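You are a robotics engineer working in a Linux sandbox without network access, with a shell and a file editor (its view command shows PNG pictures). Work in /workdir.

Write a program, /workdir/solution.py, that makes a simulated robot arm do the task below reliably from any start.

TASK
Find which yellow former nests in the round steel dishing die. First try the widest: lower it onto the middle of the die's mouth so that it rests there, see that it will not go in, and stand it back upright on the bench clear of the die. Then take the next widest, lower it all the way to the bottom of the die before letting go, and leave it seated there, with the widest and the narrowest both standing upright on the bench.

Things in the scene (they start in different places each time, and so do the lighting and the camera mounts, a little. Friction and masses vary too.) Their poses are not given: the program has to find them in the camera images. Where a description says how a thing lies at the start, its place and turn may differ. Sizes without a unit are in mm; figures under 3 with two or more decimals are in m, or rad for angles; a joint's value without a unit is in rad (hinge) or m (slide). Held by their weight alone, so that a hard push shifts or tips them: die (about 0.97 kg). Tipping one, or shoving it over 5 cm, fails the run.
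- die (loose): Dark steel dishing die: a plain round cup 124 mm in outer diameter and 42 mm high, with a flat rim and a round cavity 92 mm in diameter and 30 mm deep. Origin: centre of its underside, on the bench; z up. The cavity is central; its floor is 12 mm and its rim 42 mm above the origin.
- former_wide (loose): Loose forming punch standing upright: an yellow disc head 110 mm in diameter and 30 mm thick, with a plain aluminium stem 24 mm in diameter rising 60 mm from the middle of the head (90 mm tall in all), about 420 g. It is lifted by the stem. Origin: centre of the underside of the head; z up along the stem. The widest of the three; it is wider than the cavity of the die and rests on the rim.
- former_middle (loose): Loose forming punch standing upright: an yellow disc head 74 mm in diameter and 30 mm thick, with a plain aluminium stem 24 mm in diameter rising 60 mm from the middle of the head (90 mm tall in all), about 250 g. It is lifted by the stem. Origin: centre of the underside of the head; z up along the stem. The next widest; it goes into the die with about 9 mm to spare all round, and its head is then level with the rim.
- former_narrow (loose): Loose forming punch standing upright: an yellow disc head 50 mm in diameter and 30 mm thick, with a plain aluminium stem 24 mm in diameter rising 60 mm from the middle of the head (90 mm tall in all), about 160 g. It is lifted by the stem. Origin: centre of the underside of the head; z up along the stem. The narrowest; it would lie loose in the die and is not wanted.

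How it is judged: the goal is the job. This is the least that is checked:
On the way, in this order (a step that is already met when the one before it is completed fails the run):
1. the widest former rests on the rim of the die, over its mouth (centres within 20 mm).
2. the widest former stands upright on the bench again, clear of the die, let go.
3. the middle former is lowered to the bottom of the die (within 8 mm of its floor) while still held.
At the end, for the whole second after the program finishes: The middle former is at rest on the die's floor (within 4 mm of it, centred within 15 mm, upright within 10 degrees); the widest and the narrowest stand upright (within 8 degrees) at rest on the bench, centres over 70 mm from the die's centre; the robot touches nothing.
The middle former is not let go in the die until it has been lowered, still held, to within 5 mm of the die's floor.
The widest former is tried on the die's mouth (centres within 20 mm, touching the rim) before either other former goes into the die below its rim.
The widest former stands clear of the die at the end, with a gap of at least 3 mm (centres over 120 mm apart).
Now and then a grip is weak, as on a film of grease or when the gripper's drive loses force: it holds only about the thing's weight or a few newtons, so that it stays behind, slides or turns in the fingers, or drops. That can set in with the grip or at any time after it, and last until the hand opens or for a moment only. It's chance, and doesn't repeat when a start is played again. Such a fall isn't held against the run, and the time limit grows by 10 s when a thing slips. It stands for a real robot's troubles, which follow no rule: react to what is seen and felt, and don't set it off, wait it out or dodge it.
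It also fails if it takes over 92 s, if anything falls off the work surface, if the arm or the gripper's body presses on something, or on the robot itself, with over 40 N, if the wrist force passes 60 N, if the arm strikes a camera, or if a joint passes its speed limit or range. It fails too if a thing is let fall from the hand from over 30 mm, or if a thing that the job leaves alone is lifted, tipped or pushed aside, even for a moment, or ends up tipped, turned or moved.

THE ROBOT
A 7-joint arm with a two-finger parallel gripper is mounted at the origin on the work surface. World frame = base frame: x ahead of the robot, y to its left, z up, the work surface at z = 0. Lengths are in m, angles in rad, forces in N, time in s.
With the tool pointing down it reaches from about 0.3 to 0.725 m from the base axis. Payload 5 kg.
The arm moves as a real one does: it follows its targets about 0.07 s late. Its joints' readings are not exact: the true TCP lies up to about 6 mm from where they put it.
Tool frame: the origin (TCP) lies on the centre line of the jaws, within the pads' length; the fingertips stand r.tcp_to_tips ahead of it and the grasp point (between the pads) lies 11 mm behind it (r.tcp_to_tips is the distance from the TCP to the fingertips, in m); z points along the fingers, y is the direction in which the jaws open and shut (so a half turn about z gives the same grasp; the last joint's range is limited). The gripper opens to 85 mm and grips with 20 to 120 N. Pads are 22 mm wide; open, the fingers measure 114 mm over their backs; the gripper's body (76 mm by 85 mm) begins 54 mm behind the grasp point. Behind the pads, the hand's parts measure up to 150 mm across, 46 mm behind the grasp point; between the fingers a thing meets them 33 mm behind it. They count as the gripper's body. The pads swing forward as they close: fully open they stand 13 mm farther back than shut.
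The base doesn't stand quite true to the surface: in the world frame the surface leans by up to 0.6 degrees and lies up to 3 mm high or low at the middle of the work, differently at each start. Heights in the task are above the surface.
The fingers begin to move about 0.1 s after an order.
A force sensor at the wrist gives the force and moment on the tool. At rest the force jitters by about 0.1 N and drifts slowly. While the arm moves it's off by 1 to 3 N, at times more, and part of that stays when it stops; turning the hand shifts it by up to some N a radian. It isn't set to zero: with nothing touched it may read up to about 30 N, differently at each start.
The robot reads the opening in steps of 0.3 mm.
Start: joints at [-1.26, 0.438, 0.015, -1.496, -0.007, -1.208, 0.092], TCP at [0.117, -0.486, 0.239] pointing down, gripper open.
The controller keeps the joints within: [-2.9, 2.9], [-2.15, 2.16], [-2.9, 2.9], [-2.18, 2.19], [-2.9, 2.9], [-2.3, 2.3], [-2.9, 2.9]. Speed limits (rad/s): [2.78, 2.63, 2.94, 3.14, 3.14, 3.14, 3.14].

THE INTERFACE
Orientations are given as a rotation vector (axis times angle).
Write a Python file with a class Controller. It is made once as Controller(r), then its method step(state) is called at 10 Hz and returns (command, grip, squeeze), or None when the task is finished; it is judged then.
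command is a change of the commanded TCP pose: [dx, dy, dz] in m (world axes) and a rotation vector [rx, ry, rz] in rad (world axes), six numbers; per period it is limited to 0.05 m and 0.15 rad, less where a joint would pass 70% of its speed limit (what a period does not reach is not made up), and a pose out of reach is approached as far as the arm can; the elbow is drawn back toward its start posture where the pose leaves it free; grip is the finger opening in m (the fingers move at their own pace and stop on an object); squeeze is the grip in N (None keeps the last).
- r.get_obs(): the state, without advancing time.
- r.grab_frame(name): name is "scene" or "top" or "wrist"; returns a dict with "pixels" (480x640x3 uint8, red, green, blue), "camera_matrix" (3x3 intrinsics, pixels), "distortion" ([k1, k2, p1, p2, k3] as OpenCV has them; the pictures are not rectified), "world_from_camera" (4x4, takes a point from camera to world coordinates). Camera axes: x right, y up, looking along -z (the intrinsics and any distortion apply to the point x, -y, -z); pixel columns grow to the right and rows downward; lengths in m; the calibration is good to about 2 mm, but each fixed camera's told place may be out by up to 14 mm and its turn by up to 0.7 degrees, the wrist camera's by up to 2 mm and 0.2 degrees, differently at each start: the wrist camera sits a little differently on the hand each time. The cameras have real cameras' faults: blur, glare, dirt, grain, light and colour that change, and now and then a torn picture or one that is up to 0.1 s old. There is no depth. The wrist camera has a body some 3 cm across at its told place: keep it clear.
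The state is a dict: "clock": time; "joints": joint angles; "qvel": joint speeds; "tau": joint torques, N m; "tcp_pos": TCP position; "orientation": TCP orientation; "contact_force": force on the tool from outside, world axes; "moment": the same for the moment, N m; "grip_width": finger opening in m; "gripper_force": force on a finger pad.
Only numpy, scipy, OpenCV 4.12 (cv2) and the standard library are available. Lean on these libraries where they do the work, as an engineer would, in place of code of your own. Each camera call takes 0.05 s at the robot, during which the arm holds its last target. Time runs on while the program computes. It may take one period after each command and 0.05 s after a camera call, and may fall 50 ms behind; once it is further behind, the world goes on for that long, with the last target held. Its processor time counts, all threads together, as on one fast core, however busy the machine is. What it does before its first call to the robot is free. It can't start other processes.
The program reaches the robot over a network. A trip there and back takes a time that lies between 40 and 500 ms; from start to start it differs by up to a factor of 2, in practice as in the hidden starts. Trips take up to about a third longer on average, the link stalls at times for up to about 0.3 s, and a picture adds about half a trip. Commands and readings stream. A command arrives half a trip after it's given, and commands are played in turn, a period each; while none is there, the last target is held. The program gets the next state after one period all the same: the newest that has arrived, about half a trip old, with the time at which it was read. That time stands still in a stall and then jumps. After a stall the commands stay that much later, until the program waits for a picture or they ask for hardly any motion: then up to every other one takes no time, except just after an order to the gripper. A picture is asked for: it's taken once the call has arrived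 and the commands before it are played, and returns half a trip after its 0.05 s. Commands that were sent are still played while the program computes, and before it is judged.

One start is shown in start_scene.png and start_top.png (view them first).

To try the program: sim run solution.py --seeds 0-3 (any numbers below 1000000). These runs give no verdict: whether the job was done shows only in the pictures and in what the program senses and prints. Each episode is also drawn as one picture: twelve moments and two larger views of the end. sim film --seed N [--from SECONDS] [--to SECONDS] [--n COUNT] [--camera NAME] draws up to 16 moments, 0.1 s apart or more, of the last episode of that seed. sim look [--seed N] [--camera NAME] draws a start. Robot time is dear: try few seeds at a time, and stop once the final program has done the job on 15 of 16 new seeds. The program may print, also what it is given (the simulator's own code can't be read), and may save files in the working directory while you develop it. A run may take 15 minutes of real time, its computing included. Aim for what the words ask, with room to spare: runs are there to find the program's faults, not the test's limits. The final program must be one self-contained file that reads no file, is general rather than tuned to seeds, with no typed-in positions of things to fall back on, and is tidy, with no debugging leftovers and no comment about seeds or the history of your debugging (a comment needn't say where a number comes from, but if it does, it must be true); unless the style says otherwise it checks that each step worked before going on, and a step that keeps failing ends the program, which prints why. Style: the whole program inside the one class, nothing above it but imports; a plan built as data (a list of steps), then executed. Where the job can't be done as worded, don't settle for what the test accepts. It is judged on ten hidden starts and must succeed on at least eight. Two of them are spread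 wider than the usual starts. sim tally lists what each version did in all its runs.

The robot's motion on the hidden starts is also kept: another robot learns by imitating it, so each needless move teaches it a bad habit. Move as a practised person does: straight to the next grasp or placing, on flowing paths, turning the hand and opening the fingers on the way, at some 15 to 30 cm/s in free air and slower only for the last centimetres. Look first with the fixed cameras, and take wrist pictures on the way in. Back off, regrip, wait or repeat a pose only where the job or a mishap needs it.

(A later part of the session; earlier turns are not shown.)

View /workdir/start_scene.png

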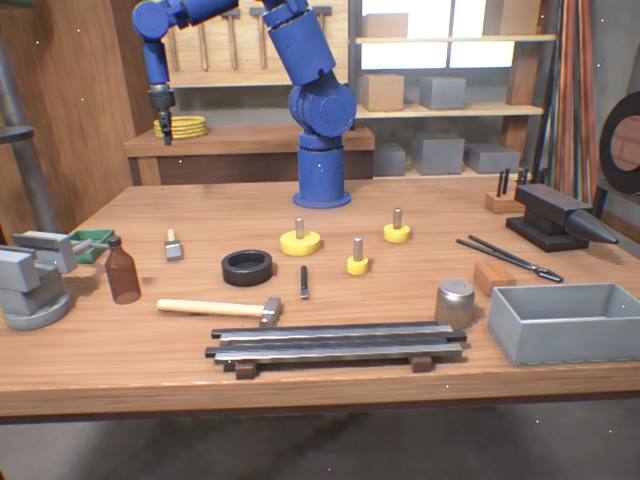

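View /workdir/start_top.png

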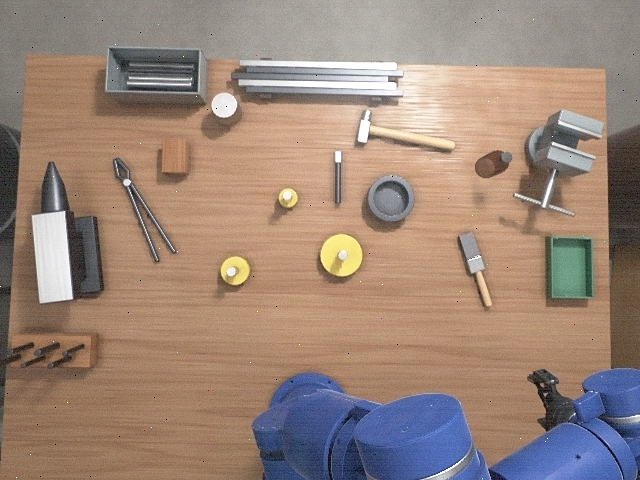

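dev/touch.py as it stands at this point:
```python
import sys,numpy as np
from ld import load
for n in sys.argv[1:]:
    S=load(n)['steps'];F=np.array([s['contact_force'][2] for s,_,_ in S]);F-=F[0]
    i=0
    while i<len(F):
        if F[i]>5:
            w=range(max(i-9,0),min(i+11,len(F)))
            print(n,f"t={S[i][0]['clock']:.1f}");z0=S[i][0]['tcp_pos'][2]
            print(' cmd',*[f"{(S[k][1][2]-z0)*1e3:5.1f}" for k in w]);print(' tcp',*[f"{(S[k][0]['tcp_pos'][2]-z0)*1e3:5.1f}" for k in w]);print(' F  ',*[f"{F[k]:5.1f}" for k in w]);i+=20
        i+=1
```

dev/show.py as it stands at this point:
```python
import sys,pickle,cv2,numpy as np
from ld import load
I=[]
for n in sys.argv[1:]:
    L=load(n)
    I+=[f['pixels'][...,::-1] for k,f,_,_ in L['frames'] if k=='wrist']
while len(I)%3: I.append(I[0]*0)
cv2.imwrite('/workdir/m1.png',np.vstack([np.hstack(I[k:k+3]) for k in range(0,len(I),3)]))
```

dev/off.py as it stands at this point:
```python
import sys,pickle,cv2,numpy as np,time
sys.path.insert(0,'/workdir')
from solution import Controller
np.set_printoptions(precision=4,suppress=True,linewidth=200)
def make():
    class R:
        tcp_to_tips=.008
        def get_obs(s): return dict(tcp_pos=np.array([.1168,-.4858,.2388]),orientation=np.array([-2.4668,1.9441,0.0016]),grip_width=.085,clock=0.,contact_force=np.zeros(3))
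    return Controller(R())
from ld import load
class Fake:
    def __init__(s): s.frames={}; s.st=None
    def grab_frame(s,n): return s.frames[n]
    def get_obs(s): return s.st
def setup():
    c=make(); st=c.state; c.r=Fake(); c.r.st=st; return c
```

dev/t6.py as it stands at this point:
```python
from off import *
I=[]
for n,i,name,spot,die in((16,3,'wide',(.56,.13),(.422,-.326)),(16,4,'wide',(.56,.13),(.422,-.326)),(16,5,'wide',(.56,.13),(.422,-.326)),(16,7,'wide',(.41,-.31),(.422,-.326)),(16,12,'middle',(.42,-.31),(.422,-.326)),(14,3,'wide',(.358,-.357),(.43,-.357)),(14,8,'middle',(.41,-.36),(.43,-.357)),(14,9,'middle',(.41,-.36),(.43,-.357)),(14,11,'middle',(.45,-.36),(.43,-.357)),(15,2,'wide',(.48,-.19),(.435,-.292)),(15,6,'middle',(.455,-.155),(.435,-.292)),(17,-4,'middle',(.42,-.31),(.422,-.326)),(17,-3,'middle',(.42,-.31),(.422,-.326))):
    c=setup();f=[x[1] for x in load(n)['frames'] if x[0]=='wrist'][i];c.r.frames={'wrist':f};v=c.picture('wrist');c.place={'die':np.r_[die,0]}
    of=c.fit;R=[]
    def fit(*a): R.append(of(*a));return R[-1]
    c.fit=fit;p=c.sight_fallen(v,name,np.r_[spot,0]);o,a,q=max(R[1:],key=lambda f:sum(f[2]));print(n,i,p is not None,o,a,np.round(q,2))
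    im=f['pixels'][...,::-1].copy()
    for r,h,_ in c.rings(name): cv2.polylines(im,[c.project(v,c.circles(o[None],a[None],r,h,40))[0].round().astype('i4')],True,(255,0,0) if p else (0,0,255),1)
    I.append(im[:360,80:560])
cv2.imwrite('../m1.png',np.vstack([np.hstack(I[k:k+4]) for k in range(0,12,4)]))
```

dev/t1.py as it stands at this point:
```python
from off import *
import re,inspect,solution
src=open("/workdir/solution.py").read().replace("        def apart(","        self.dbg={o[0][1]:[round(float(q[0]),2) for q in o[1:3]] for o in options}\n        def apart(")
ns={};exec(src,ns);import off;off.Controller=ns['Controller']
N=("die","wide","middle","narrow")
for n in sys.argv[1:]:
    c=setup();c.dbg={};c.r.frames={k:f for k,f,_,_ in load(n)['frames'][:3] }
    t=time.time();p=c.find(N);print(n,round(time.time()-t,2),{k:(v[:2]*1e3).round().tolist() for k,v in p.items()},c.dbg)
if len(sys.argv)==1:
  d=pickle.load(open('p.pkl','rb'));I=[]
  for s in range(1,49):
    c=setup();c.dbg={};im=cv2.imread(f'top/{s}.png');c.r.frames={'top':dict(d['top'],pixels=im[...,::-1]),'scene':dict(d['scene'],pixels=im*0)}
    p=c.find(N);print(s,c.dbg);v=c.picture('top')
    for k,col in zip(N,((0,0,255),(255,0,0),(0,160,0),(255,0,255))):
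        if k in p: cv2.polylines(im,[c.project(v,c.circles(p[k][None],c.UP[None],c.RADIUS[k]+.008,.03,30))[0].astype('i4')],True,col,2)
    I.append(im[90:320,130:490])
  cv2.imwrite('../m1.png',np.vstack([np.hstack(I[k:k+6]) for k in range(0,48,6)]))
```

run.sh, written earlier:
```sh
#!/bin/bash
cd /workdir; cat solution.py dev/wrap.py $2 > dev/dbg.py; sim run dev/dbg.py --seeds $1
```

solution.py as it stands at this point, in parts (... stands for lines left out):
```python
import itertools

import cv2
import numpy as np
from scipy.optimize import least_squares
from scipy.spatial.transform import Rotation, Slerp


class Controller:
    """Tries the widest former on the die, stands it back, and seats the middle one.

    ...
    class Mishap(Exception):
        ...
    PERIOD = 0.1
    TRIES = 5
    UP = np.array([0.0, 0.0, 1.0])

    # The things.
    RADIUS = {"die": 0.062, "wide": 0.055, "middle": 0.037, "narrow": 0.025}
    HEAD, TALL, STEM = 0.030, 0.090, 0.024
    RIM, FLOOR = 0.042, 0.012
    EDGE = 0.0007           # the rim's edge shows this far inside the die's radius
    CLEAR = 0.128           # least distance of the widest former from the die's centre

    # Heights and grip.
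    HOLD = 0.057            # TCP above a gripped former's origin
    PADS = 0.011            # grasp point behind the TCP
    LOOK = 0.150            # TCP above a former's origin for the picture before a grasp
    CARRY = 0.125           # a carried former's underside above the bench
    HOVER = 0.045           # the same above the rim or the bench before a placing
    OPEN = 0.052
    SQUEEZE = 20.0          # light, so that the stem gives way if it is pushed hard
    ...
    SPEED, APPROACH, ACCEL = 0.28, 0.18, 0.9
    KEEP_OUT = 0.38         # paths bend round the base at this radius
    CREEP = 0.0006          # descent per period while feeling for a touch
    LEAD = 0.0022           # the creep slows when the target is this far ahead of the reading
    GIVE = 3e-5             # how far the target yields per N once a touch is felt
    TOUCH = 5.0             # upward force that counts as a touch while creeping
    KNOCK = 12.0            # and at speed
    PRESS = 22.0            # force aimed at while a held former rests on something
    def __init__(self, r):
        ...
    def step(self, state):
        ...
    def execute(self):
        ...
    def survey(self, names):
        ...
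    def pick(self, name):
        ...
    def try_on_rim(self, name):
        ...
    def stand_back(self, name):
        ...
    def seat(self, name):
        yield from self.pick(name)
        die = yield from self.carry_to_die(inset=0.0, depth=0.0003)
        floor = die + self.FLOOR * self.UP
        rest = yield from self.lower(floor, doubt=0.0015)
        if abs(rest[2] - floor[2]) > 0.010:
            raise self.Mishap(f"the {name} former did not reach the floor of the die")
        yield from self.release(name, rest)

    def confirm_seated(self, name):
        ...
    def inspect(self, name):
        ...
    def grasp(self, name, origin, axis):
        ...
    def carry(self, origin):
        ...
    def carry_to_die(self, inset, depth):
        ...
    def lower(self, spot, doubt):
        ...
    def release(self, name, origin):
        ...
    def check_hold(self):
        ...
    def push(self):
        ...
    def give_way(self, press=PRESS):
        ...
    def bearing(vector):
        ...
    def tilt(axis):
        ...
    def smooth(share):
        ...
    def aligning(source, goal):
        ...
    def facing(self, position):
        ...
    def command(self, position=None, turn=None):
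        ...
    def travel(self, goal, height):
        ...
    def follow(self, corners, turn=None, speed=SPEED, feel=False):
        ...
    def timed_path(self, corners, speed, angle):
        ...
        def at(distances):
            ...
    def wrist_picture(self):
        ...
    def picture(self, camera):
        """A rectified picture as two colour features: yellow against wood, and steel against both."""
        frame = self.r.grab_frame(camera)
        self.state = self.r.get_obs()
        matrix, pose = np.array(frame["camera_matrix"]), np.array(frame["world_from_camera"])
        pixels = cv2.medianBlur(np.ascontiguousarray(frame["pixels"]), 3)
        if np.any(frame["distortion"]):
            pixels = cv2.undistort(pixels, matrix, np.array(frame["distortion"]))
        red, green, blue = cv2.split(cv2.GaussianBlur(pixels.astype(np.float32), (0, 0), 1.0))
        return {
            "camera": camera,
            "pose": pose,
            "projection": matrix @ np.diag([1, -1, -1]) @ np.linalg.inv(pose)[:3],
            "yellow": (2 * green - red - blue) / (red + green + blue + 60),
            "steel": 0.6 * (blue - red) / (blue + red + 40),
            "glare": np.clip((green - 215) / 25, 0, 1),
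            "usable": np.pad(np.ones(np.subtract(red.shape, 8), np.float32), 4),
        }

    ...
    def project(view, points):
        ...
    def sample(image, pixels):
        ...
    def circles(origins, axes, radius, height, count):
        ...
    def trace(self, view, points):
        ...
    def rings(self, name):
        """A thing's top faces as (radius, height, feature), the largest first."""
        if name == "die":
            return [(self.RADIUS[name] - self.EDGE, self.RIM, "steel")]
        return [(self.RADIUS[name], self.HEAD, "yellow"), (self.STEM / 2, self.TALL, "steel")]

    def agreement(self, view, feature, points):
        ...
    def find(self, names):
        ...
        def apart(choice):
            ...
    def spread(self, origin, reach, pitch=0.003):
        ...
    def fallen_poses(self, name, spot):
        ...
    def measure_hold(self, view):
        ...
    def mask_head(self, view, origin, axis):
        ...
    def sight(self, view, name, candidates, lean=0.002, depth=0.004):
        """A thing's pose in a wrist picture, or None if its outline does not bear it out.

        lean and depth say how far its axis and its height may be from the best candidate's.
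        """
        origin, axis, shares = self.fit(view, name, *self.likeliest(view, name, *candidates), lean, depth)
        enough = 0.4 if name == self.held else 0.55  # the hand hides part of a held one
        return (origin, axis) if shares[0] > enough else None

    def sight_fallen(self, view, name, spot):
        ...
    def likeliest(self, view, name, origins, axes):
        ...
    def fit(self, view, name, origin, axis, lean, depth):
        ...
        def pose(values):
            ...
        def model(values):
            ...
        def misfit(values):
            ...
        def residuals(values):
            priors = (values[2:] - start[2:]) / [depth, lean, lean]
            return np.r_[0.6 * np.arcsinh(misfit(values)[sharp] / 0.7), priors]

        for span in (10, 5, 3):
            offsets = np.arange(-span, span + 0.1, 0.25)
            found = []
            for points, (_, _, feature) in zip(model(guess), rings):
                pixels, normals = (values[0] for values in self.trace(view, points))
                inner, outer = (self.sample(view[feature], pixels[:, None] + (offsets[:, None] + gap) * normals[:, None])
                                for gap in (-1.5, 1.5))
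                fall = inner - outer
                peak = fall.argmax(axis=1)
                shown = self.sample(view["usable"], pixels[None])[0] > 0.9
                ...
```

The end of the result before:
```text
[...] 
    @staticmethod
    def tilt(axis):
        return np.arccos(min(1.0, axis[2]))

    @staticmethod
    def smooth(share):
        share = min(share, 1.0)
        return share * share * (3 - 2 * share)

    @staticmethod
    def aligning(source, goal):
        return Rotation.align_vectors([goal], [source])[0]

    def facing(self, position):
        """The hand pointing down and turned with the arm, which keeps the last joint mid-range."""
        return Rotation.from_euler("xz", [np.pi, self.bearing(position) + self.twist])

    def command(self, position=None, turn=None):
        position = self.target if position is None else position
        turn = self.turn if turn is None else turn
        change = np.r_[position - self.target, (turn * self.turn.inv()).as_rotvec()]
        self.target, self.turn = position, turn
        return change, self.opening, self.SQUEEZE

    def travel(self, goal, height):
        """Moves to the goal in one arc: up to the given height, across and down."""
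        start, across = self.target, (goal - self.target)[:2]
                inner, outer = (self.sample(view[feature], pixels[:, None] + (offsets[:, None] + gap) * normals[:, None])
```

```bash
cd /workdir; python3 - <<'E'
s=open('solution.py').read()
def rep(a,b):
    global s
    assert a in s,a
    s=s.replace(a,b)
rep("if abs(rest[2] - floor[2]) > 0.010:","if not -0.010 < rest[2] - floor[2] < 0.005:")
rep("depth=0.0003","depth=0.001")
rep('''                inner, outer = (self.sample(view[feature], pixels[:, None] + (offsets[:, None] + gap) * normals[:, None])
                                for gap in (-1.5, 1.5))
                fall = inner - outer
''','''                lines = pixels[:, None] + offsets[:, None] * normals[:, None]
                gap = 1.5 * normals[:, None]
                fall = self.sample(view[feature], lines - gap) - self.sample(view[feature], lines + gap)
''')
open('solution.py','w').write(s)
E
dev/run.sh 104-105 | grep -v fit; python3 dev/touch.py 27 28 | grep -v tcp
```

```text
seed 104: ran (29.37 s, 0.23 s of it while the program computed)
  peaks (forces smoothed over 0.04 s; joint_speed as a share of its limit): {'wrist_N': 39.41, 'joint_speed': 0.25}
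  printed:
    log 27
        hold [ 2.3 -0.1 57.3] [ 0.001 -0.012]
        lower 2.3s doubt 2.5 [ 0.4 -0.5 -0.7]
    The wide former rests on the rim and will not go in.
        hold [ 2.1 -0.2 57.4] [-0.001 -0.01 ]
        lower 1.9s doubt 1.5 [ 0.  -0.3  0.1]
        hold [ 2.6 -0.  55.5] [-0.019 -0.01 ]
        lower 2.4s doubt 1.5 [ 0.2 -0.4 -1.3]
    Done: the middle former nests in the die.
seed 105: ran (26.56 s, 0.23 s of it while the program computed)
  peaks (forces smoothed over 0.04 s; joint_speed as a share of its limit): {'wrist_N': 33.64, 'joint_speed': 0.22}
  printed:
    log 28
        hold [ 2.8  2.  57.2] [-0.004 -0.008]
        lower 2.1s doubt 2.5 [ 0.4 -0.4 -0.1]
    The wide former rests on the rim and will not go in.
        hold [ 2.6  1.9 57.1] [-0.002 -0.003]
        lower 1.5s doubt 1.5 [-1.8 -1.2  0.1]
        hold [ 1.3  1.8 56.6] [-0.01  -0.003]
        lower 2.5s doubt 1.5 [ 0.2 -0.3 -0.5]
    Done: the middle former nests in the die.
seed 104 drawn, picture: /workdir/pics/film_31_104.png
seed 105 drawn, picture: /workdir/pics/film_31_105.png
2 run
27 t=11.3
 cmd   0.6   0.4   0.1  -0.1  -0.3  -0.6  -0.8  -1.0  -0.4  -0.4  -0.4  -0.7  -1.0  -0.4   0.5   5.7  18.8  39.4  62.0  78.1
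 F    -3.8  -4.0  -1.9  -1.4  -3.8  -4.2  -2.9  -0.5   1.6   5.0   4.5   0.1   0.6   2.8   6.7   6.9  -0.0  -4.4  -6.8  -6.4
27 t=16.6
 cmd   0.7   0.2  -0.0  -0.3  -0.5  -0.7  -1.0  -1.2  -0.5   0.3   0.5   0.3   0.3   1.1   5.9  17.7  37.0  61.2  83.7  99.1
 F    -3.6  -4.4  -3.9   1.1  -3.4  -4.0  -1.7  -1.2   2.2   6.6  12.7   7.0  -0.3   0.2   0.0   0.1  -0.2  -0.1  -0.9  -1.9
27 t=26.4
 cmd   1.7   1.1   0.9   0.7   0.4   0.2  -0.1  -0.3  -0.5  -0.3   0.5   0.9   0.9   1.6   6.3  17.8  36.6  59.1  77.9  89.4
 F    -2.3  -2.2  -2.6  -2.3  -2.6  -2.2  -2.1  -2.7   0.5   8.0  19.1  34.8  36.6   0.1   0.2  -0.0  -0.4  -0.4  -0.1  -0.1
28 t=10.7
 cmd   1.2   0.7   0.2  -0.0  -0.2  -0.5  -0.7  -0.9  -1.1  -0.4  -0.4  -0.4  -0.3  -0.3  -0.3   0.6   6.0  19.4  40.4  62.2
 F    -3.6  -3.8  -4.2  -3.9  -4.0  -3.5  -3.8  -3.7  -3.9   6.4   7.0   8.2   9.6  10.2  10.2  10.2  14.9  15.0  13.5  21.4
28 t=19.0
 cmd  16.1   5.8   1.5   0.8   0.8   0.8   0.8   0.8   0.8   1.6   6.4  18.4  38.0  62.9  87.9 107.8 119.9 124.2 124.2 122.2
 F    -0.1   0.5  -0.1   0.4  -0.4  -0.2   0.2  -0.1   0.1  10.4  10.5  10.4  -3.0  -3.9  -4.6  -2.9  -2.8  -2.9  -3.4  -2.0
28 t=23.5
 cmd   0.3   0.0   0.0  -0.2  -0.4  -0.6  -0.9  -1.1  -0.4   0.4   0.5   0.7   0.9   1.7   6.2  17.6  36.2  58.5  77.1  88.5
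 F    -2.0  -2.0  -2.0  -1.9  -2.1  -1.9  -2.1  -2.0   3.5  10.3  16.8  24.8  33.5   1.1  -0.0  -0.2   0.2  -0.3  -1.5  -1.0
```

```bash
cd /workdir; sim run solution.py --seeds 2000-2007
```

```text
seed 2000: ran (26.52 s, 0.23 s of it while the program computed)
  peaks (forces smoothed over 0.04 s; joint_speed as a share of its limit): {'wrist_N': 25.95, 'joint_speed': 0.21}
  printed:
    The wide former rests on the rim and will not go in.
    Done: the middle former nests in the die.
seed 2001: ran (39.18 s, 0.65 s of it while the program computed)
  peaks (forces smoothed over 0.04 s; joint_speed as a share of its limit): {'wrist_N': 26.77, 'joint_speed': 0.22}
  printed:
    The wide former rests on the rim and will not go in.
    23.8 s, seat: the middle former slipped out of the fingers
    28.3 s, seat: the middle former slipped out of the fingers
    Done: the middle former nests in the die.
seed 2002: ran (26.3 s, 0.22 s of it while the program computed)
  peaks (forces smoothed over 0.04 s; joint_speed as a share of its limit): {'wrist_N': 31.41, 'joint_speed': 0.2}
  printed:
    The wide former rests on the rim and will not go in.
    Done: the middle former nests in the die.
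seed 2003: ran (32.62 s, 0.23 s of it while the program computed)
  peaks (forces smoothed over 0.04 s; joint_speed as a share of its limit): {'wrist_N': 31.84, 'joint_speed': 0.25}
  printed:
    The wide former rests on the rim and will not go in.
    Done: the middle former nests in the die.
seed 2004: ran (28.25 s, 0.21 s of it while the program computed)
  peaks (forces smoothed over 0.04 s; joint_speed as a share of its limit): {'wrist_N': 28.28, 'joint_speed': 0.35}
  printed:
    The wide former rests on the rim and will not go in.
    Done: the middle former nests in the die.
seed 2005: ran (32.76 s, 0.38 s of it while the program computed)
  peaks (forces smoothed over 0.04 s; joint_speed as a share of its limit): {'wrist_N': 37.99, 'joint_speed': 0.21}
  printed:
    The wide former rests on the rim and will not go in.
    21.6 s, seat: the middle former slipped out of the fingers
    Done: the middle former nests in the die.
seed 2006: ran (43.58 s, 1.63 s of it while the program computed)
  peaks (forces smoothed over 0.04 s; joint_speed as a share of its limit): {'wrist_N': 35.81, 'joint_speed': 0.32}
  printed:
    The wide former rests on the rim and will not go in.
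    20.1 s, seat: the middle former slipped out of the fingers
    23.9 s, seat: the middle former slipped out of the fingers
    33.1 s, confirm_seated: the middle former is out of sight or has toppled
    34.0 s, confirm_seated: the middle former is out of sight or has toppled
    34.9 s, confirm_seated: the middle former is out of sight or has toppled
    35.9 s, confirm_seated: the middle former is out of sight or has toppled
    42.2 s, confirm_seated: the middle former did not sit flat in the die and was seated again
    Giving up: confirm_seated failed 5 times; the middle former did not sit flat in the die and was seated again.
seed 2007: ran (26.31 s, 0.17 s of it while the program computed)
  peaks (forces smoothed over 0.04 s; joint_speed as a share of its limit): {'wrist_N': 21.01, 'joint_speed': 0.42}
  printed:
    The wide former rests on the rim and will not go in.
    Done: the middle former nests in the die.
seed 2000 drawn, picture: /workdir/pics/film_39_2000.png
seed 2001 drawn, picture: /workdir/pics/film_39_2001.png
seed 2002 drawn, picture: /workdir/pics/film_39_2002.png
seed 2003 drawn, picture: /workdir/pics/film_39_2003.png
seed 2004 drawn, picture: /workdir/pics/film_39_2004.png
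seed 2005 drawn, picture: /workdir/pics/film_39_2005.png
seed 2006 drawn, picture: /workdir/pics/film_39_2006.png
seed 2007 drawn, picture: /workdir/pics/film_39_2007.png
8 run
```

```bash
cd /workdir; sim film --seed 2006 --from 29 --to 43 --n 16 --camera wrist; ls pics | grep 2006
```

View /workdir/pics/film_39_2006.png

```text
picture: /workdir/pics/part_1_2006.png
film_39_2006.png
part_1_2006.png
```

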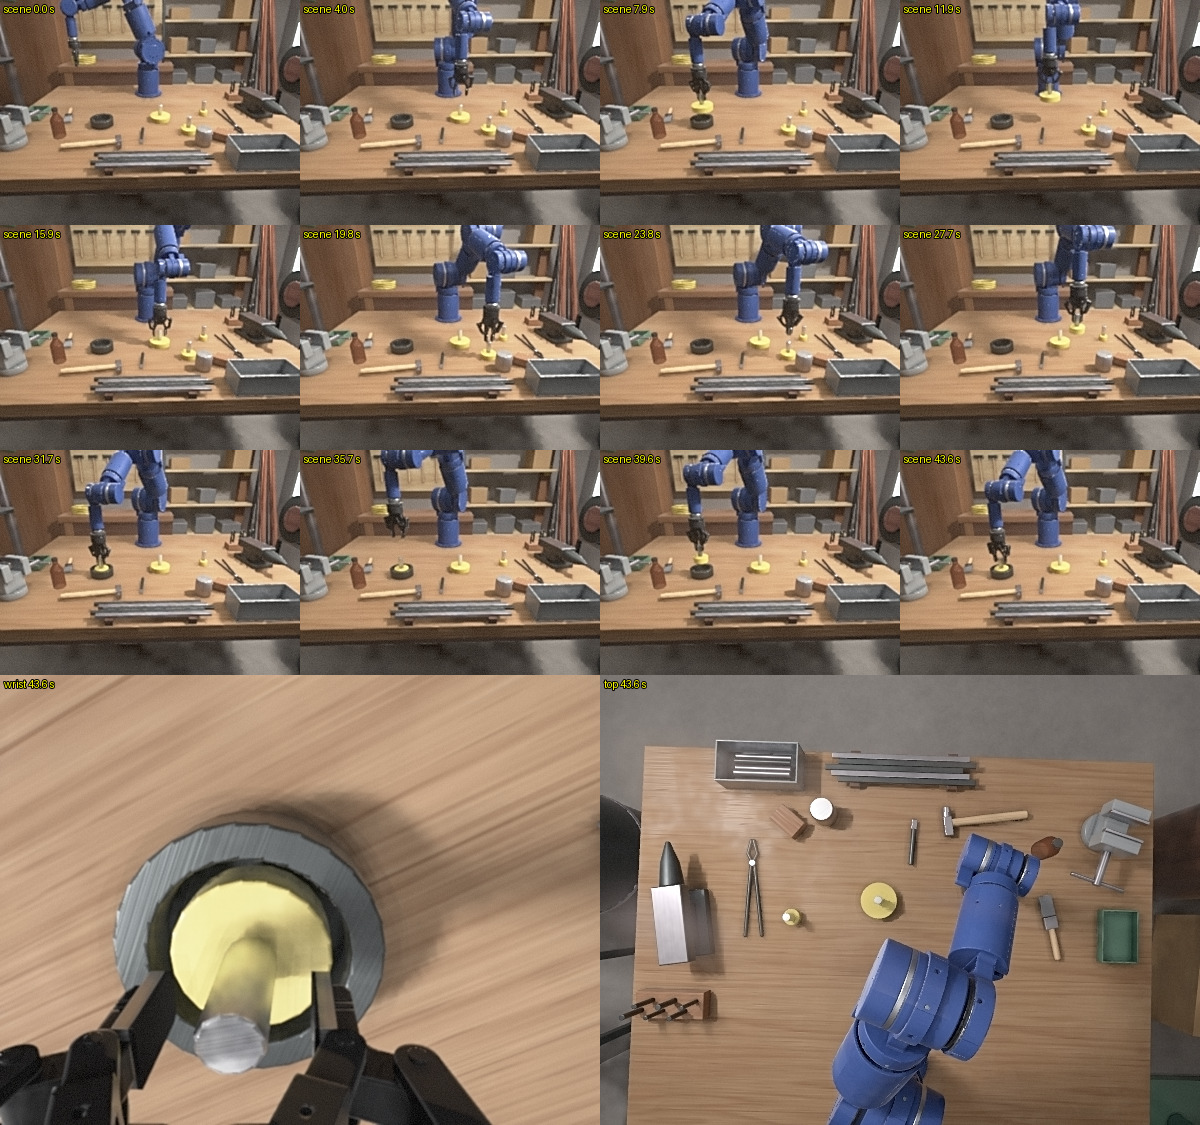

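```bash
cd /workdir; dev/run.sh 2006; python3 dev/show.py 29
```

View /workdir/m1.png

View /workdir/pics/part_1_2006.png

```text
seed 2006: ran (34.75 s, 0.49 s of it while the program computed)
  peaks (forces smoothed over 0.04 s; joint_speed as a share of its limit): {'wrist_N': 35.81, 'joint_speed': 0.32}
  printed:
    log 29
      4.0 fit wide [486.2  50.8  -3. ] [0.    0.001] [0.85 0.54]
      7.9 fit wide [ 525.4 -256.6   83.2] [0.001 0.011] [0.71 0.67]
        hold [ 2.3 -1.  57.9] [-0.004 -0.01 ]
      7.9 fit die [ 534.4 -264.2   -3. ] [-0. -0.] [1.]
        lower 1.9s doubt 2.5 [ 0.4 -0.5  0.1]
    The wide former rests on the rim and will not go in.
      12.7 fit wide [487.3  48.6  44.4] [-0.007  0.008] [0.78 0.58]
        hold [ 2.4 -0.9 58. ] [-0.003 -0.007]
        lower 2.5s doubt 1.5 [ 0.3 -0.4 -0.6]
      17.7 fit middle [640.7 179.2  -4.7] [-0.001  0.002] [0.75 0.71]
      22.2 fit middle [ 536.3 -264.5   86.4] [-0.013 -0.004] [0.58 0.46]
        hold [ 2.5 -1.5 54.6] [-0.011  0.012]
      22.2 fit die [ 534.5 -264.4   -2.9] [0. 0.] [0.85]
        lower 2.1s doubt 1.5 [ 0.2 -0.3 -0.8]
      25.8 fit middle [ 535.3 -266.2   14.2] [-0.001  0.   ] [0.4  0.75]
    25.8 s, confirm_seated: the middle former is out of sight or has toppled
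      26.8 fit middle [ 535.4 -267.8   18.1] [0.012 0.018] [0.53 0.54]
      26.8 fit middle [ 537.  -269.4   23.3] [0.018 0.023] [0.56 0.46]
      26.8 fit middle [ 545.3 -279.8   35.1] [-0.165  0.336] [0.29 0.58]
      26.8 fit middle [ 538.5 -287.6   33.5] [0.05  0.554] [0.29 0.5 ]
      26.8 fit middle [ 541.7 -289.5   35.4] [-0.055  0.548] [0.25 0.38]
      29.7 fit middle [ 532.1 -264.4   70.4] [-0.016  0.014] [0.71 0.58]
        hold [-4.7 -1.3 72.7] [-0.014 -0.003]
      29.7 fit die [ 534.4 -264.3   -3. ] [-0.  0.] [0.83]
        lower 2.4s doubt 1.5 [ 0.3 -0.3 -1.1]
    32.3 s, confirm_seated: the middle former did not sit flat in the die and was seated again
      33.4 fit middle [ 535.1 -265.2   12. ] [0. 0.] [0.56 0.79]
    Done: the middle former nests in the die.
seed 2006 drawn, picture: /workdir/pics/film_40_2006.png
1 run
```

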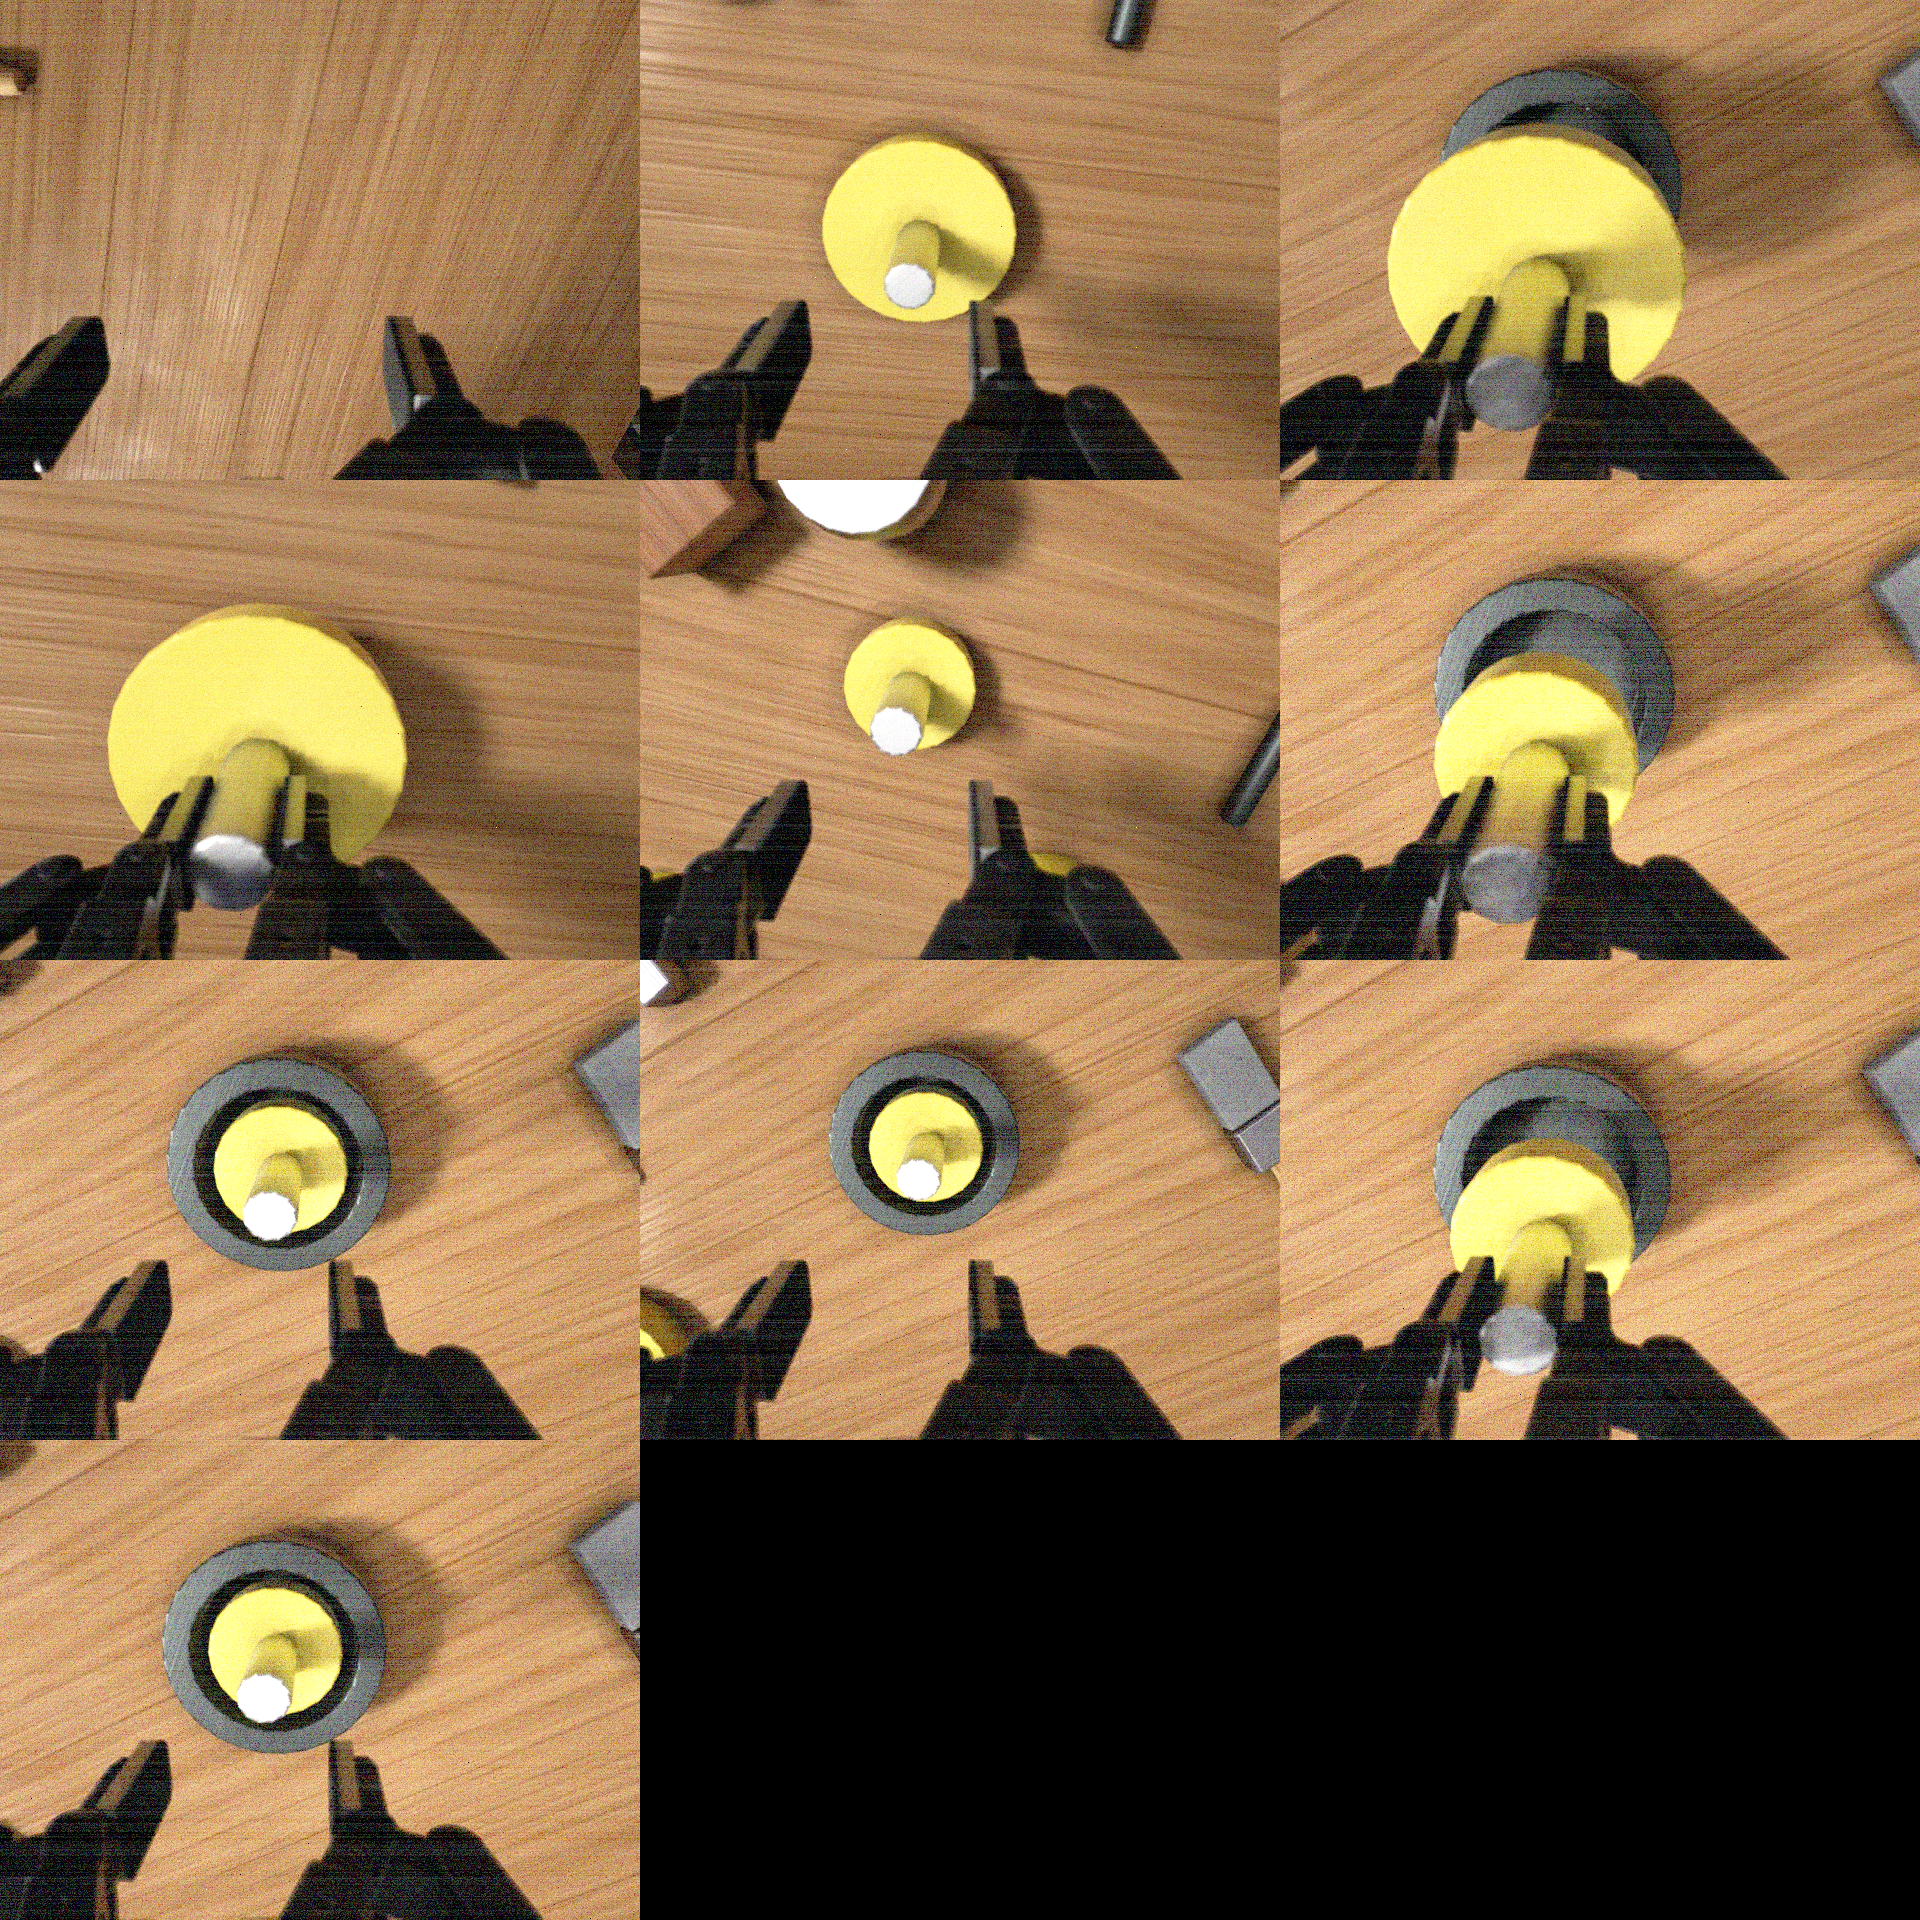

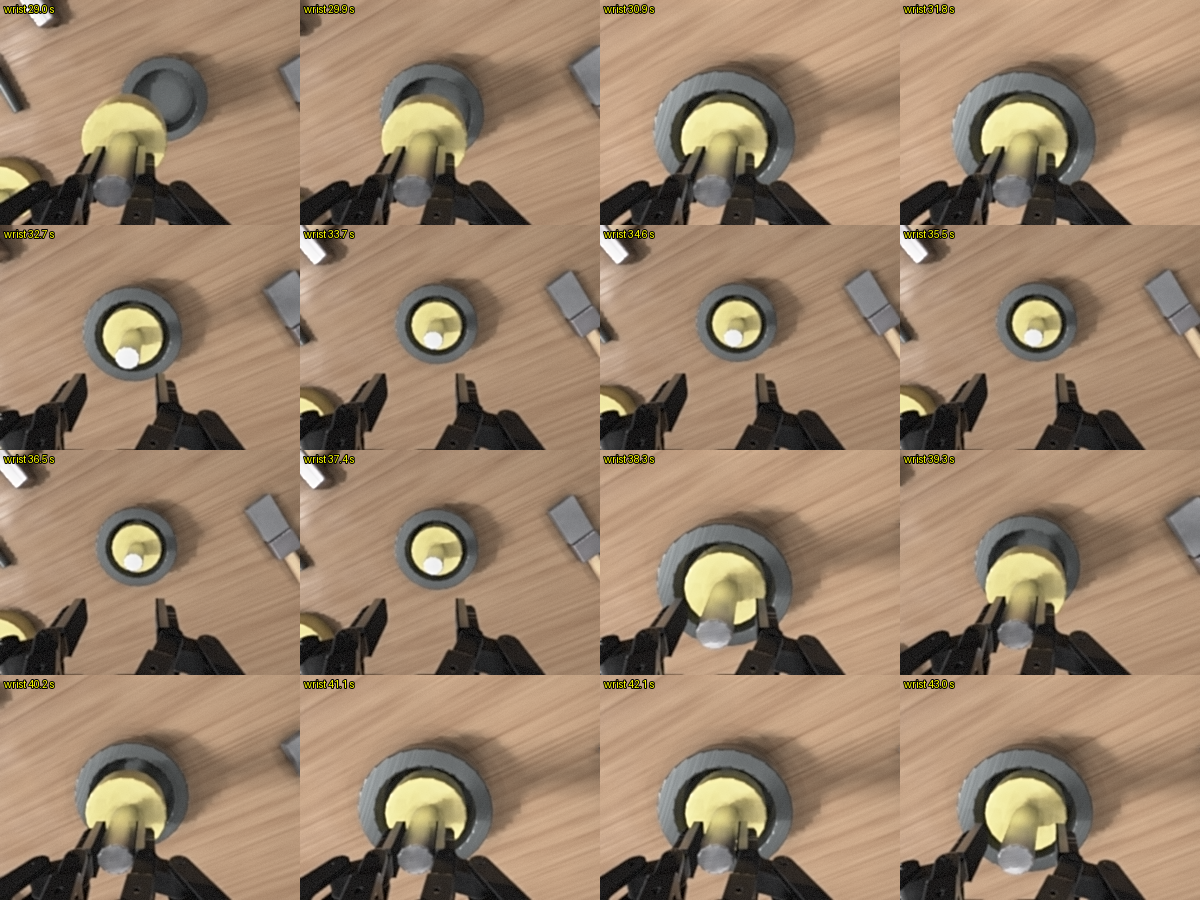

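```bash
cd /workdir/dev; cat > t7.py <<'E'
from off import *
from scipy.spatial.transform import Rotation as R
rng=np.random.default_rng(0)
def feats(c,mode,blur):
    v=c.picture('wrist');px=cv2.medianBlur(np.ascontiguousarray(c.r.frames['wrist']['pixels']),3)
    r,g,b=cv2.split(cv2.GaussianBlur(px.astype('f4'),(0,0),blur))
    lit=cv2.blur(cv2.dilate(r+g+b,np.ones((21,21),'u1')),(11,11))+60
    if mode>=1: v['yellow']=(2*g-r-b)/lit
    if mode==2: v['steel']=(b-r)/lit
    return v
logs=[]
for n in range(3,30):
    L=load(n);F=[x for x in L['frames'] if x[0]=='wrist']
    if len(F)==7 or n==29: logs.append((n,L,F))
for noise in(0,22):
 for mode,blur in((0,1),(1,1),(2,1),(2,1.3)):
  Q=[];Z=[]
  for n,L,F in logs:
    c=setup();st=F[0][2];T=np.eye(4);T[:3,:3]=R.from_rotvec(st['orientation']).as_matrix();T[:3,3]=st['tcp_pos'];c.mount=np.linalg.inv(F[0][1]['world_from_camera'])@T
    of=c.fit;res=[]
    def fit(*a): res.append(of(*a));return res[-1]
    c.fit=fit
    def V(i):
        f=F[i][1];p=f['pixels'] if not noise or n==29 else np.clip(f['pixels']+rng.normal(0,noise,f['pixels'].shape),0,255).astype('u1')
        c.r.frames={'wrist':dict(f,pixels=p)};return feats(c,mode,blur)
    def touch(i):
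        S=L['steps'][F[i][3]:];f0=F[i][2]['contact_force'][2]
        return next(s['tcp_pos'][2] for s,_,_ in S if s['contact_force'][2]-f0>7)
    xy=lambda i,z:np.r_[F[i][2]['tcp_pos'][:2],z]
    c.held=None;c.sight(V(1),'wide',c.spread(xy(1,0),.048));w=res[-1]
    H=[]
    for i,nm in((2,'wide'),(5,'middle'),(3,'wide')):
        v=V(i);c.held=nm;c.in_hand=(c.HOLD*c.UP,-c.UP);c.mask_head(v,*c.measure_hold(v));h=res[-1];hz=c.in_hand[0][2]
        if i!=3:c.sight(v,'die',c.spread(xy(i,0),.036),depth=.006)
        H.append((h,hz,res[-1]))
    die=touch(2)-H[0][1]-.042;c.held=None
    c.sight(V(4),'middle',c.spread(xy(4,0),.048));m=res[-1]
    c.sight(V(6),'middle',c.spread(xy(6,die+.012),.048));e=res[-1]
    Q.append([w[2][0],m[2][0],e[2][0],H[0][0][2][0],H[1][0][2][0],H[0][2][2][0],H[1][2][2][0],w[2][1],m[2][1],e[2][1]])
    Z.append([w[0][2]-(touch(3)-H[2][1]),H[0][2][0][2]-die,H[1][2][0][2]-die,touch(5)-H[1][1]-die-.012,e[0][2]-die-.012,H[1][1]-.057])
  Q=np.array(Q);Z=np.array(Z)*1e3;np.set_printoptions(precision=2)
  print(noise,mode,blur,len(Q),'minQ',Q.min(0),'\n      zmed',np.median(Z,0),'sd',Z.std(0))
E
python3 t7.py
```

```text
Traceback (most recent call last):
  File "/workdir/dev/t7.py", line 39, in <module>
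    Q.append([w[2][0],m[2][0],e[2][0],H[0][0][2][0],H[1][0][2][0],H[0][2][2][0],H[1][2][2][0],w[2][1],m[2][1],e[2][1]])
                                                                                                              ~~~~^^^
IndexError: list index out of range
```

```bash
cd /workdir/dev; sed -i 's/if len(F)==7 or n==29/if (len(F)==7 and n!=15) or n==29/' t7.py; python3 t7.py
```

```text
0 0 1 19 minQ [0.85 0.75 0.47 0.68 0.56 0.93 0.85 0.5  0.62 0.42] 
      zmed [-0.16  0.3   0.09 -0.6  -0.54 -1.35] sd [0.39 0.81 0.39 0.83 1.95 1.1 ]
0 1 1 19 minQ [0.93 0.76 0.79 0.68 0.54 0.93 0.85 0.54 0.67 0.5 ] 
      zmed [-1.02  0.67  0.52 -0.69 -2.67 -0.96] sd [0.31 0.8  0.39 0.86 1.02 1.16]
0 2 1 19 minQ [0.93 0.76 0.81 0.67 0.53 0.67 0.85 0.5  0.42 0.33] 
      zmed [-1.01  1.5   1.01 -0.69 -3.15 -0.92] sd [0.32 0.64 0.33 0.83 0.8  1.14]
0 2 1.3 19 minQ [0.93 0.76 0.81 0.67 0.53 0.67 0.87 0.5  0.42 0.38] 
      zmed [-1.01  1.53  1.07 -0.75 -3.18 -0.91] sd [0.34 0.66 0.31 0.83 0.85 1.15]
22 0 1 19 minQ [0.57 0.57 0.47 0.46 0.31 0.59 0.71 0.42 0.38 0.33] 
      zmed [-0.37  0.23 -0.19 -0.59  0.5  -1.75] sd [0.72 1.17 0.82 1.54 2.14 1.3 ]
22 1 1 19 minQ [0.62 0.47 0.6  0.44 0.43 0.6  0.69 0.5  0.62 0.42] 
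      zmed [-1.05  0.9   0.29 -0.77 -2.56 -0.42] sd [0.75 1.48 0.99 1.22 1.02 1.37]
22 2 1 19 minQ [0.51 0.53 0.49 0.44 0.43 0.53 0.67 0.54 0.42 0.33] 
      zmed [-1.12  1.33  0.85 -0.68 -3.18 -1.37] sd [0.55 1.5  0.93 1.57 1.24 1.59]
22 2 1.3 19 minQ [0.5  0.57 0.56 0.44 0.39 0.5  0.7  0.46 0.46 0.29] 
      zmed [-0.93  1.53  1.23 -0.55 -2.94 -1.07] sd [0.9  1.29 0.68 1.39 1.1  1.76]
```

```bash
cd /workdir; python3 - <<'E'
s=open('solution.py').read()
def rep(a,b):
    global s
    assert a in s,a
    s=s.replace(a,b)
rep('''        return {
            "camera": camera,''','''        light = red + green + blue
        if camera == "wrist":  # the same scale on both sides of an edge keeps it in place and dark grain small
            light = cv2.blur(cv2.dilate(light, np.ones((21, 21), np.uint8)), (11, 11))
        return {
            "camera": camera,''')
rep("(red + green + blue + 60)","(light + 60)")
rep("    EDGE = 0.0007           # the rim's edge shows this far inside the die's radius\n","")
rep('''        """A thing's top faces as (radius, height, feature), the largest first."""''','''        """A thing's top faces as (radius, height, feature). Their edges show a little inside the radius."""''')
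rep("self.RADIUS[name] - self.EDGE, self.RIM","0.989 * self.RADIUS[name], self.RIM")
rep("return [(self.RADIUS[name], self.HEAD,","return [(0.995 * self.RADIUS[name], self.HEAD,")
rep('''                peak = fall.argmax(axis=1)
''','''                fall = convolve1d(fall, [0.3, 0.4, 0.3], axis=0, mode="wrap")
                peak = fall.argmax(axis=1)
''')
rep("from scipy.optimize","from scipy.ndimage import convolve1d\nfrom scipy.optimize")
open('solution.py','w').write(s)
E
cd dev; sed -i 's/for mode,blur in(*.*:$/for mode,blur in ((0,1),):/; s/^    die=touch(2)/    neg=c.fit(v,"die",*c.likeliest(v,"die",*c.spread(xy(3,0),.036)),.002,.006)[2][0]\n    die=touch(2)/; s/,e\[2\]\[1\]\])/,e[2][1],-neg])/' t7.py; python3 t7.py; python3 t6.py; python3 t1.py 1 2 29
```

```text
0 0 1 19 minQ [ 0.96  0.82  0.86  0.71  0.57  1.    0.96  0.46  0.71  0.46 -0.33] 
      zmed [-0.42  0.1  -0.25 -0.82 -2.36 -1.53] sd [0.33 0.65 0.44 0.86 0.89 1.18]
22 0 1 19 minQ [ 0.65  0.68  0.67  0.6   0.56  0.86  0.8   0.42  0.62  0.5  -0.62] 
      zmed [-0.54 -0.09 -0.36 -0.78 -2.54 -1.97] sd [1.94 1.21 0.57 1.17 1.3  1.15]
16 3 True [0.5781 0.1247 0.0203] [-0.0948 -0.3325  0.9383] [0.75 0.79]
16 4 True [0.5781 0.1246 0.0205] [-0.095  -0.3323  0.9384] [0.81 0.79]
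16 5 True [0.5644 0.1182 0.0178] [-0.1496 -0.2556  0.9551] [0.72 0.88]
16 7 True [ 0.3958 -0.3019  0.0407] [ 0.0002 -0.006   1.    ] [0.93 1.  ]
16 12 True [ 0.4208 -0.3194  0.0107] [-0.0049 -0.0028  1.    ] [1.   0.88]
14 3 True [ 0.3016 -0.3601  0.0049] [0.0132 0.0186 0.9997] [0.97 0.62]
14 8 False [ 0.4297 -0.347   0.0472] [ 0.4284 -0.4955  0.7556] [0.18 0.54]
14 9 False [ 0.4306 -0.3626  0.0445] [0.3892 0.0858 0.9171] [0.26 0.54]
14 11 False [ 0.4345 -0.3638  0.0477] [0.5372 0.1972 0.8201] [0.28 0.33]
15 2 True [ 0.4849 -0.1603 -0.0036] [0.0097 0.0103 0.9999] [1.   0.96]
15 6 False [ 0.5689 -0.1296  0.0163] [-0.5545 -0.2147  0.804 ] [0.46 0.  ]
17 -4 True [ 0.4222 -0.308   0.0274] [ 0.005  -0.5285  0.8489] [0.6  0.54]
17 -3 True [ 0.4198 -0.3081  0.0188] [ 0.0097 -0.5145  0.8574] [0.62 0.67]
1 0.18 {'die': [355.0, -380.0], 'wide': [410.0, 125.0], 'middle': [420.0, -30.0], 'narrow': [575.0, 65.0]} {'die': [0.98, 0.62], 'wide': [1.22, 0.66], 'middle': [1.18, 0.99], 'narrow': [1.32, 1.03]}
2 0.17 {'die': [605.0, -105.0], 'wide': [450.0, 235.0], 'middle': [530.0, 30.0], 'narrow': [690.0, 85.0]} {'die': [1.41, 0.57], 'wide': [0.76, 0.57], 'middle': [1.3, 0.94], 'narrow': [0.85, 0.8]}
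29 0.16 {'die': [555.0, -260.0], 'wide': [505.0, 55.0], 'middle': [660.0, 180.0], 'narrow': [450.0, 315.0]} {'die': [1.54, 0.65], 'wide': [1.18], 'middle': [1.18], 'narrow': [1.05, 0.66]}
```

```bash
cd /workdir; python3 - <<'E'
s=open('solution.py').read()
a='''        enough = 0.4 if name == self.held else 0.55  # the hand hides part of a held one
'''
assert a in s
s=s.replace(a,'''        # The hand hides part of a held former, and the short arc of the die is the easiest to mistake.
        enough = {self.held: 0.4, "die": 0.7}.get(name, 0.55)
''')
open('solution.py','w').write(s)
E
sim run solution.py --seeds 2006 | grep -v drawn; sim run solution.py --seeds 3000-3007
```

```text
seed 2006: ran (26.42 s, 0.19 s of it while the program computed)
  peaks (forces smoothed over 0.04 s; joint_speed as a share of its limit): {'wrist_N': 36.89, 'joint_speed': 0.33}
  printed:
    The wide former rests on the rim and will not go in.
    Done: the middle former nests in the die.
1 run
seed 3000: ran (26.45 s, 0.19 s of it while the program computed)
  peaks (forces smoothed over 0.04 s; joint_speed as a share of its limit): {'wrist_N': 46.46, 'joint_speed': 0.22}
  printed:
    The wide former rests on the rim and will not go in.
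    Done: the middle former nests in the die.
seed 3001: ran (25.68 s, 0.18 s of it while the program computed)
  peaks (forces smoothed over 0.04 s; joint_speed as a share of its limit): {'wrist_N': 29.14, 'joint_speed': 0.38}
  printed:
    The wide former rests on the rim and will not go in.
    Done: the middle former nests in the die.
seed 3002: ran (27.58 s, 0.2 s of it while the program computed)
  peaks (forces smoothed over 0.04 s; joint_speed as a share of its limit): {'wrist_N': 26.35, 'joint_speed': 0.22}
  printed:
    The wide former rests on the rim and will not go in.
    Done: the middle former nests in the die.
seed 3003: ran (28.42 s, 0.23 s of it while the program computed)
  peaks (forces smoothed over 0.04 s; joint_speed as a share of its limit): {'wrist_N': 40.99, 'joint_speed': 0.26}
  printed:
    The wide former rests on the rim and will not go in.
    Done: the middle former nests in the die.
seed 3004: ran (24.67 s, 0.22 s of it while the program computed)
  peaks (forces smoothed over 0.04 s; joint_speed as a share of its limit): {'wrist_N': 33.62, 'joint_speed': 0.28}
  printed:
    The wide former rests on the rim and will not go in.
    Done: the middle former nests in the die.
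seed 3005: ran (27.17 s, 0.19 s of it while the program computed)
  peaks (forces smoothed over 0.04 s; joint_speed as a share of its limit): {'wrist_N': 32.58, 'joint_speed': 0.23}
  printed:
    The wide former rests on the rim and will not go in.
    Done: the middle former nests in the die.
seed 3006: ran (24.19 s, 0.22 s of it while the program computed)
  peaks (forces smoothed over 0.04 s; joint_speed as a share of its limit): {'wrist_N': 44.42, 'joint_speed': 0.29}
  printed:
    The wide former rests on the rim and will not go in.
    Done: the middle former nests in the die.
seed 3007: ran (31.91 s, 0.26 s of it while the program computed)
  peaks (forces smoothed over 0.04 s; joint_speed as a share of its limit): {'wrist_N': 16.93, 'joint_speed': 0.39}
  printed:
    10.4 s, try_on_rim: the die was not under the hand
    The wide former rests on the rim and will not go in.
    Done: the middle former nests in the die.
seed 3000 drawn, picture: /workdir/pics/film_49_3000.png
seed 3001 drawn, picture: /workdir/pics/film_49_3001.png
seed 3002 drawn, picture: /workdir/pics/film_49_3002.png
seed 3003 drawn, picture: /workdir/pics/film_49_3003.png
seed 3004 drawn, picture: /workdir/pics/film_49_3004.png
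seed 3005 drawn, picture: /workdir/pics/film_49_3005.png
seed 3006 drawn, picture: /workdir/pics/film_49_3006.png
seed 3007 drawn, picture: /workdir/pics/film_49_3007.png
8 run
```

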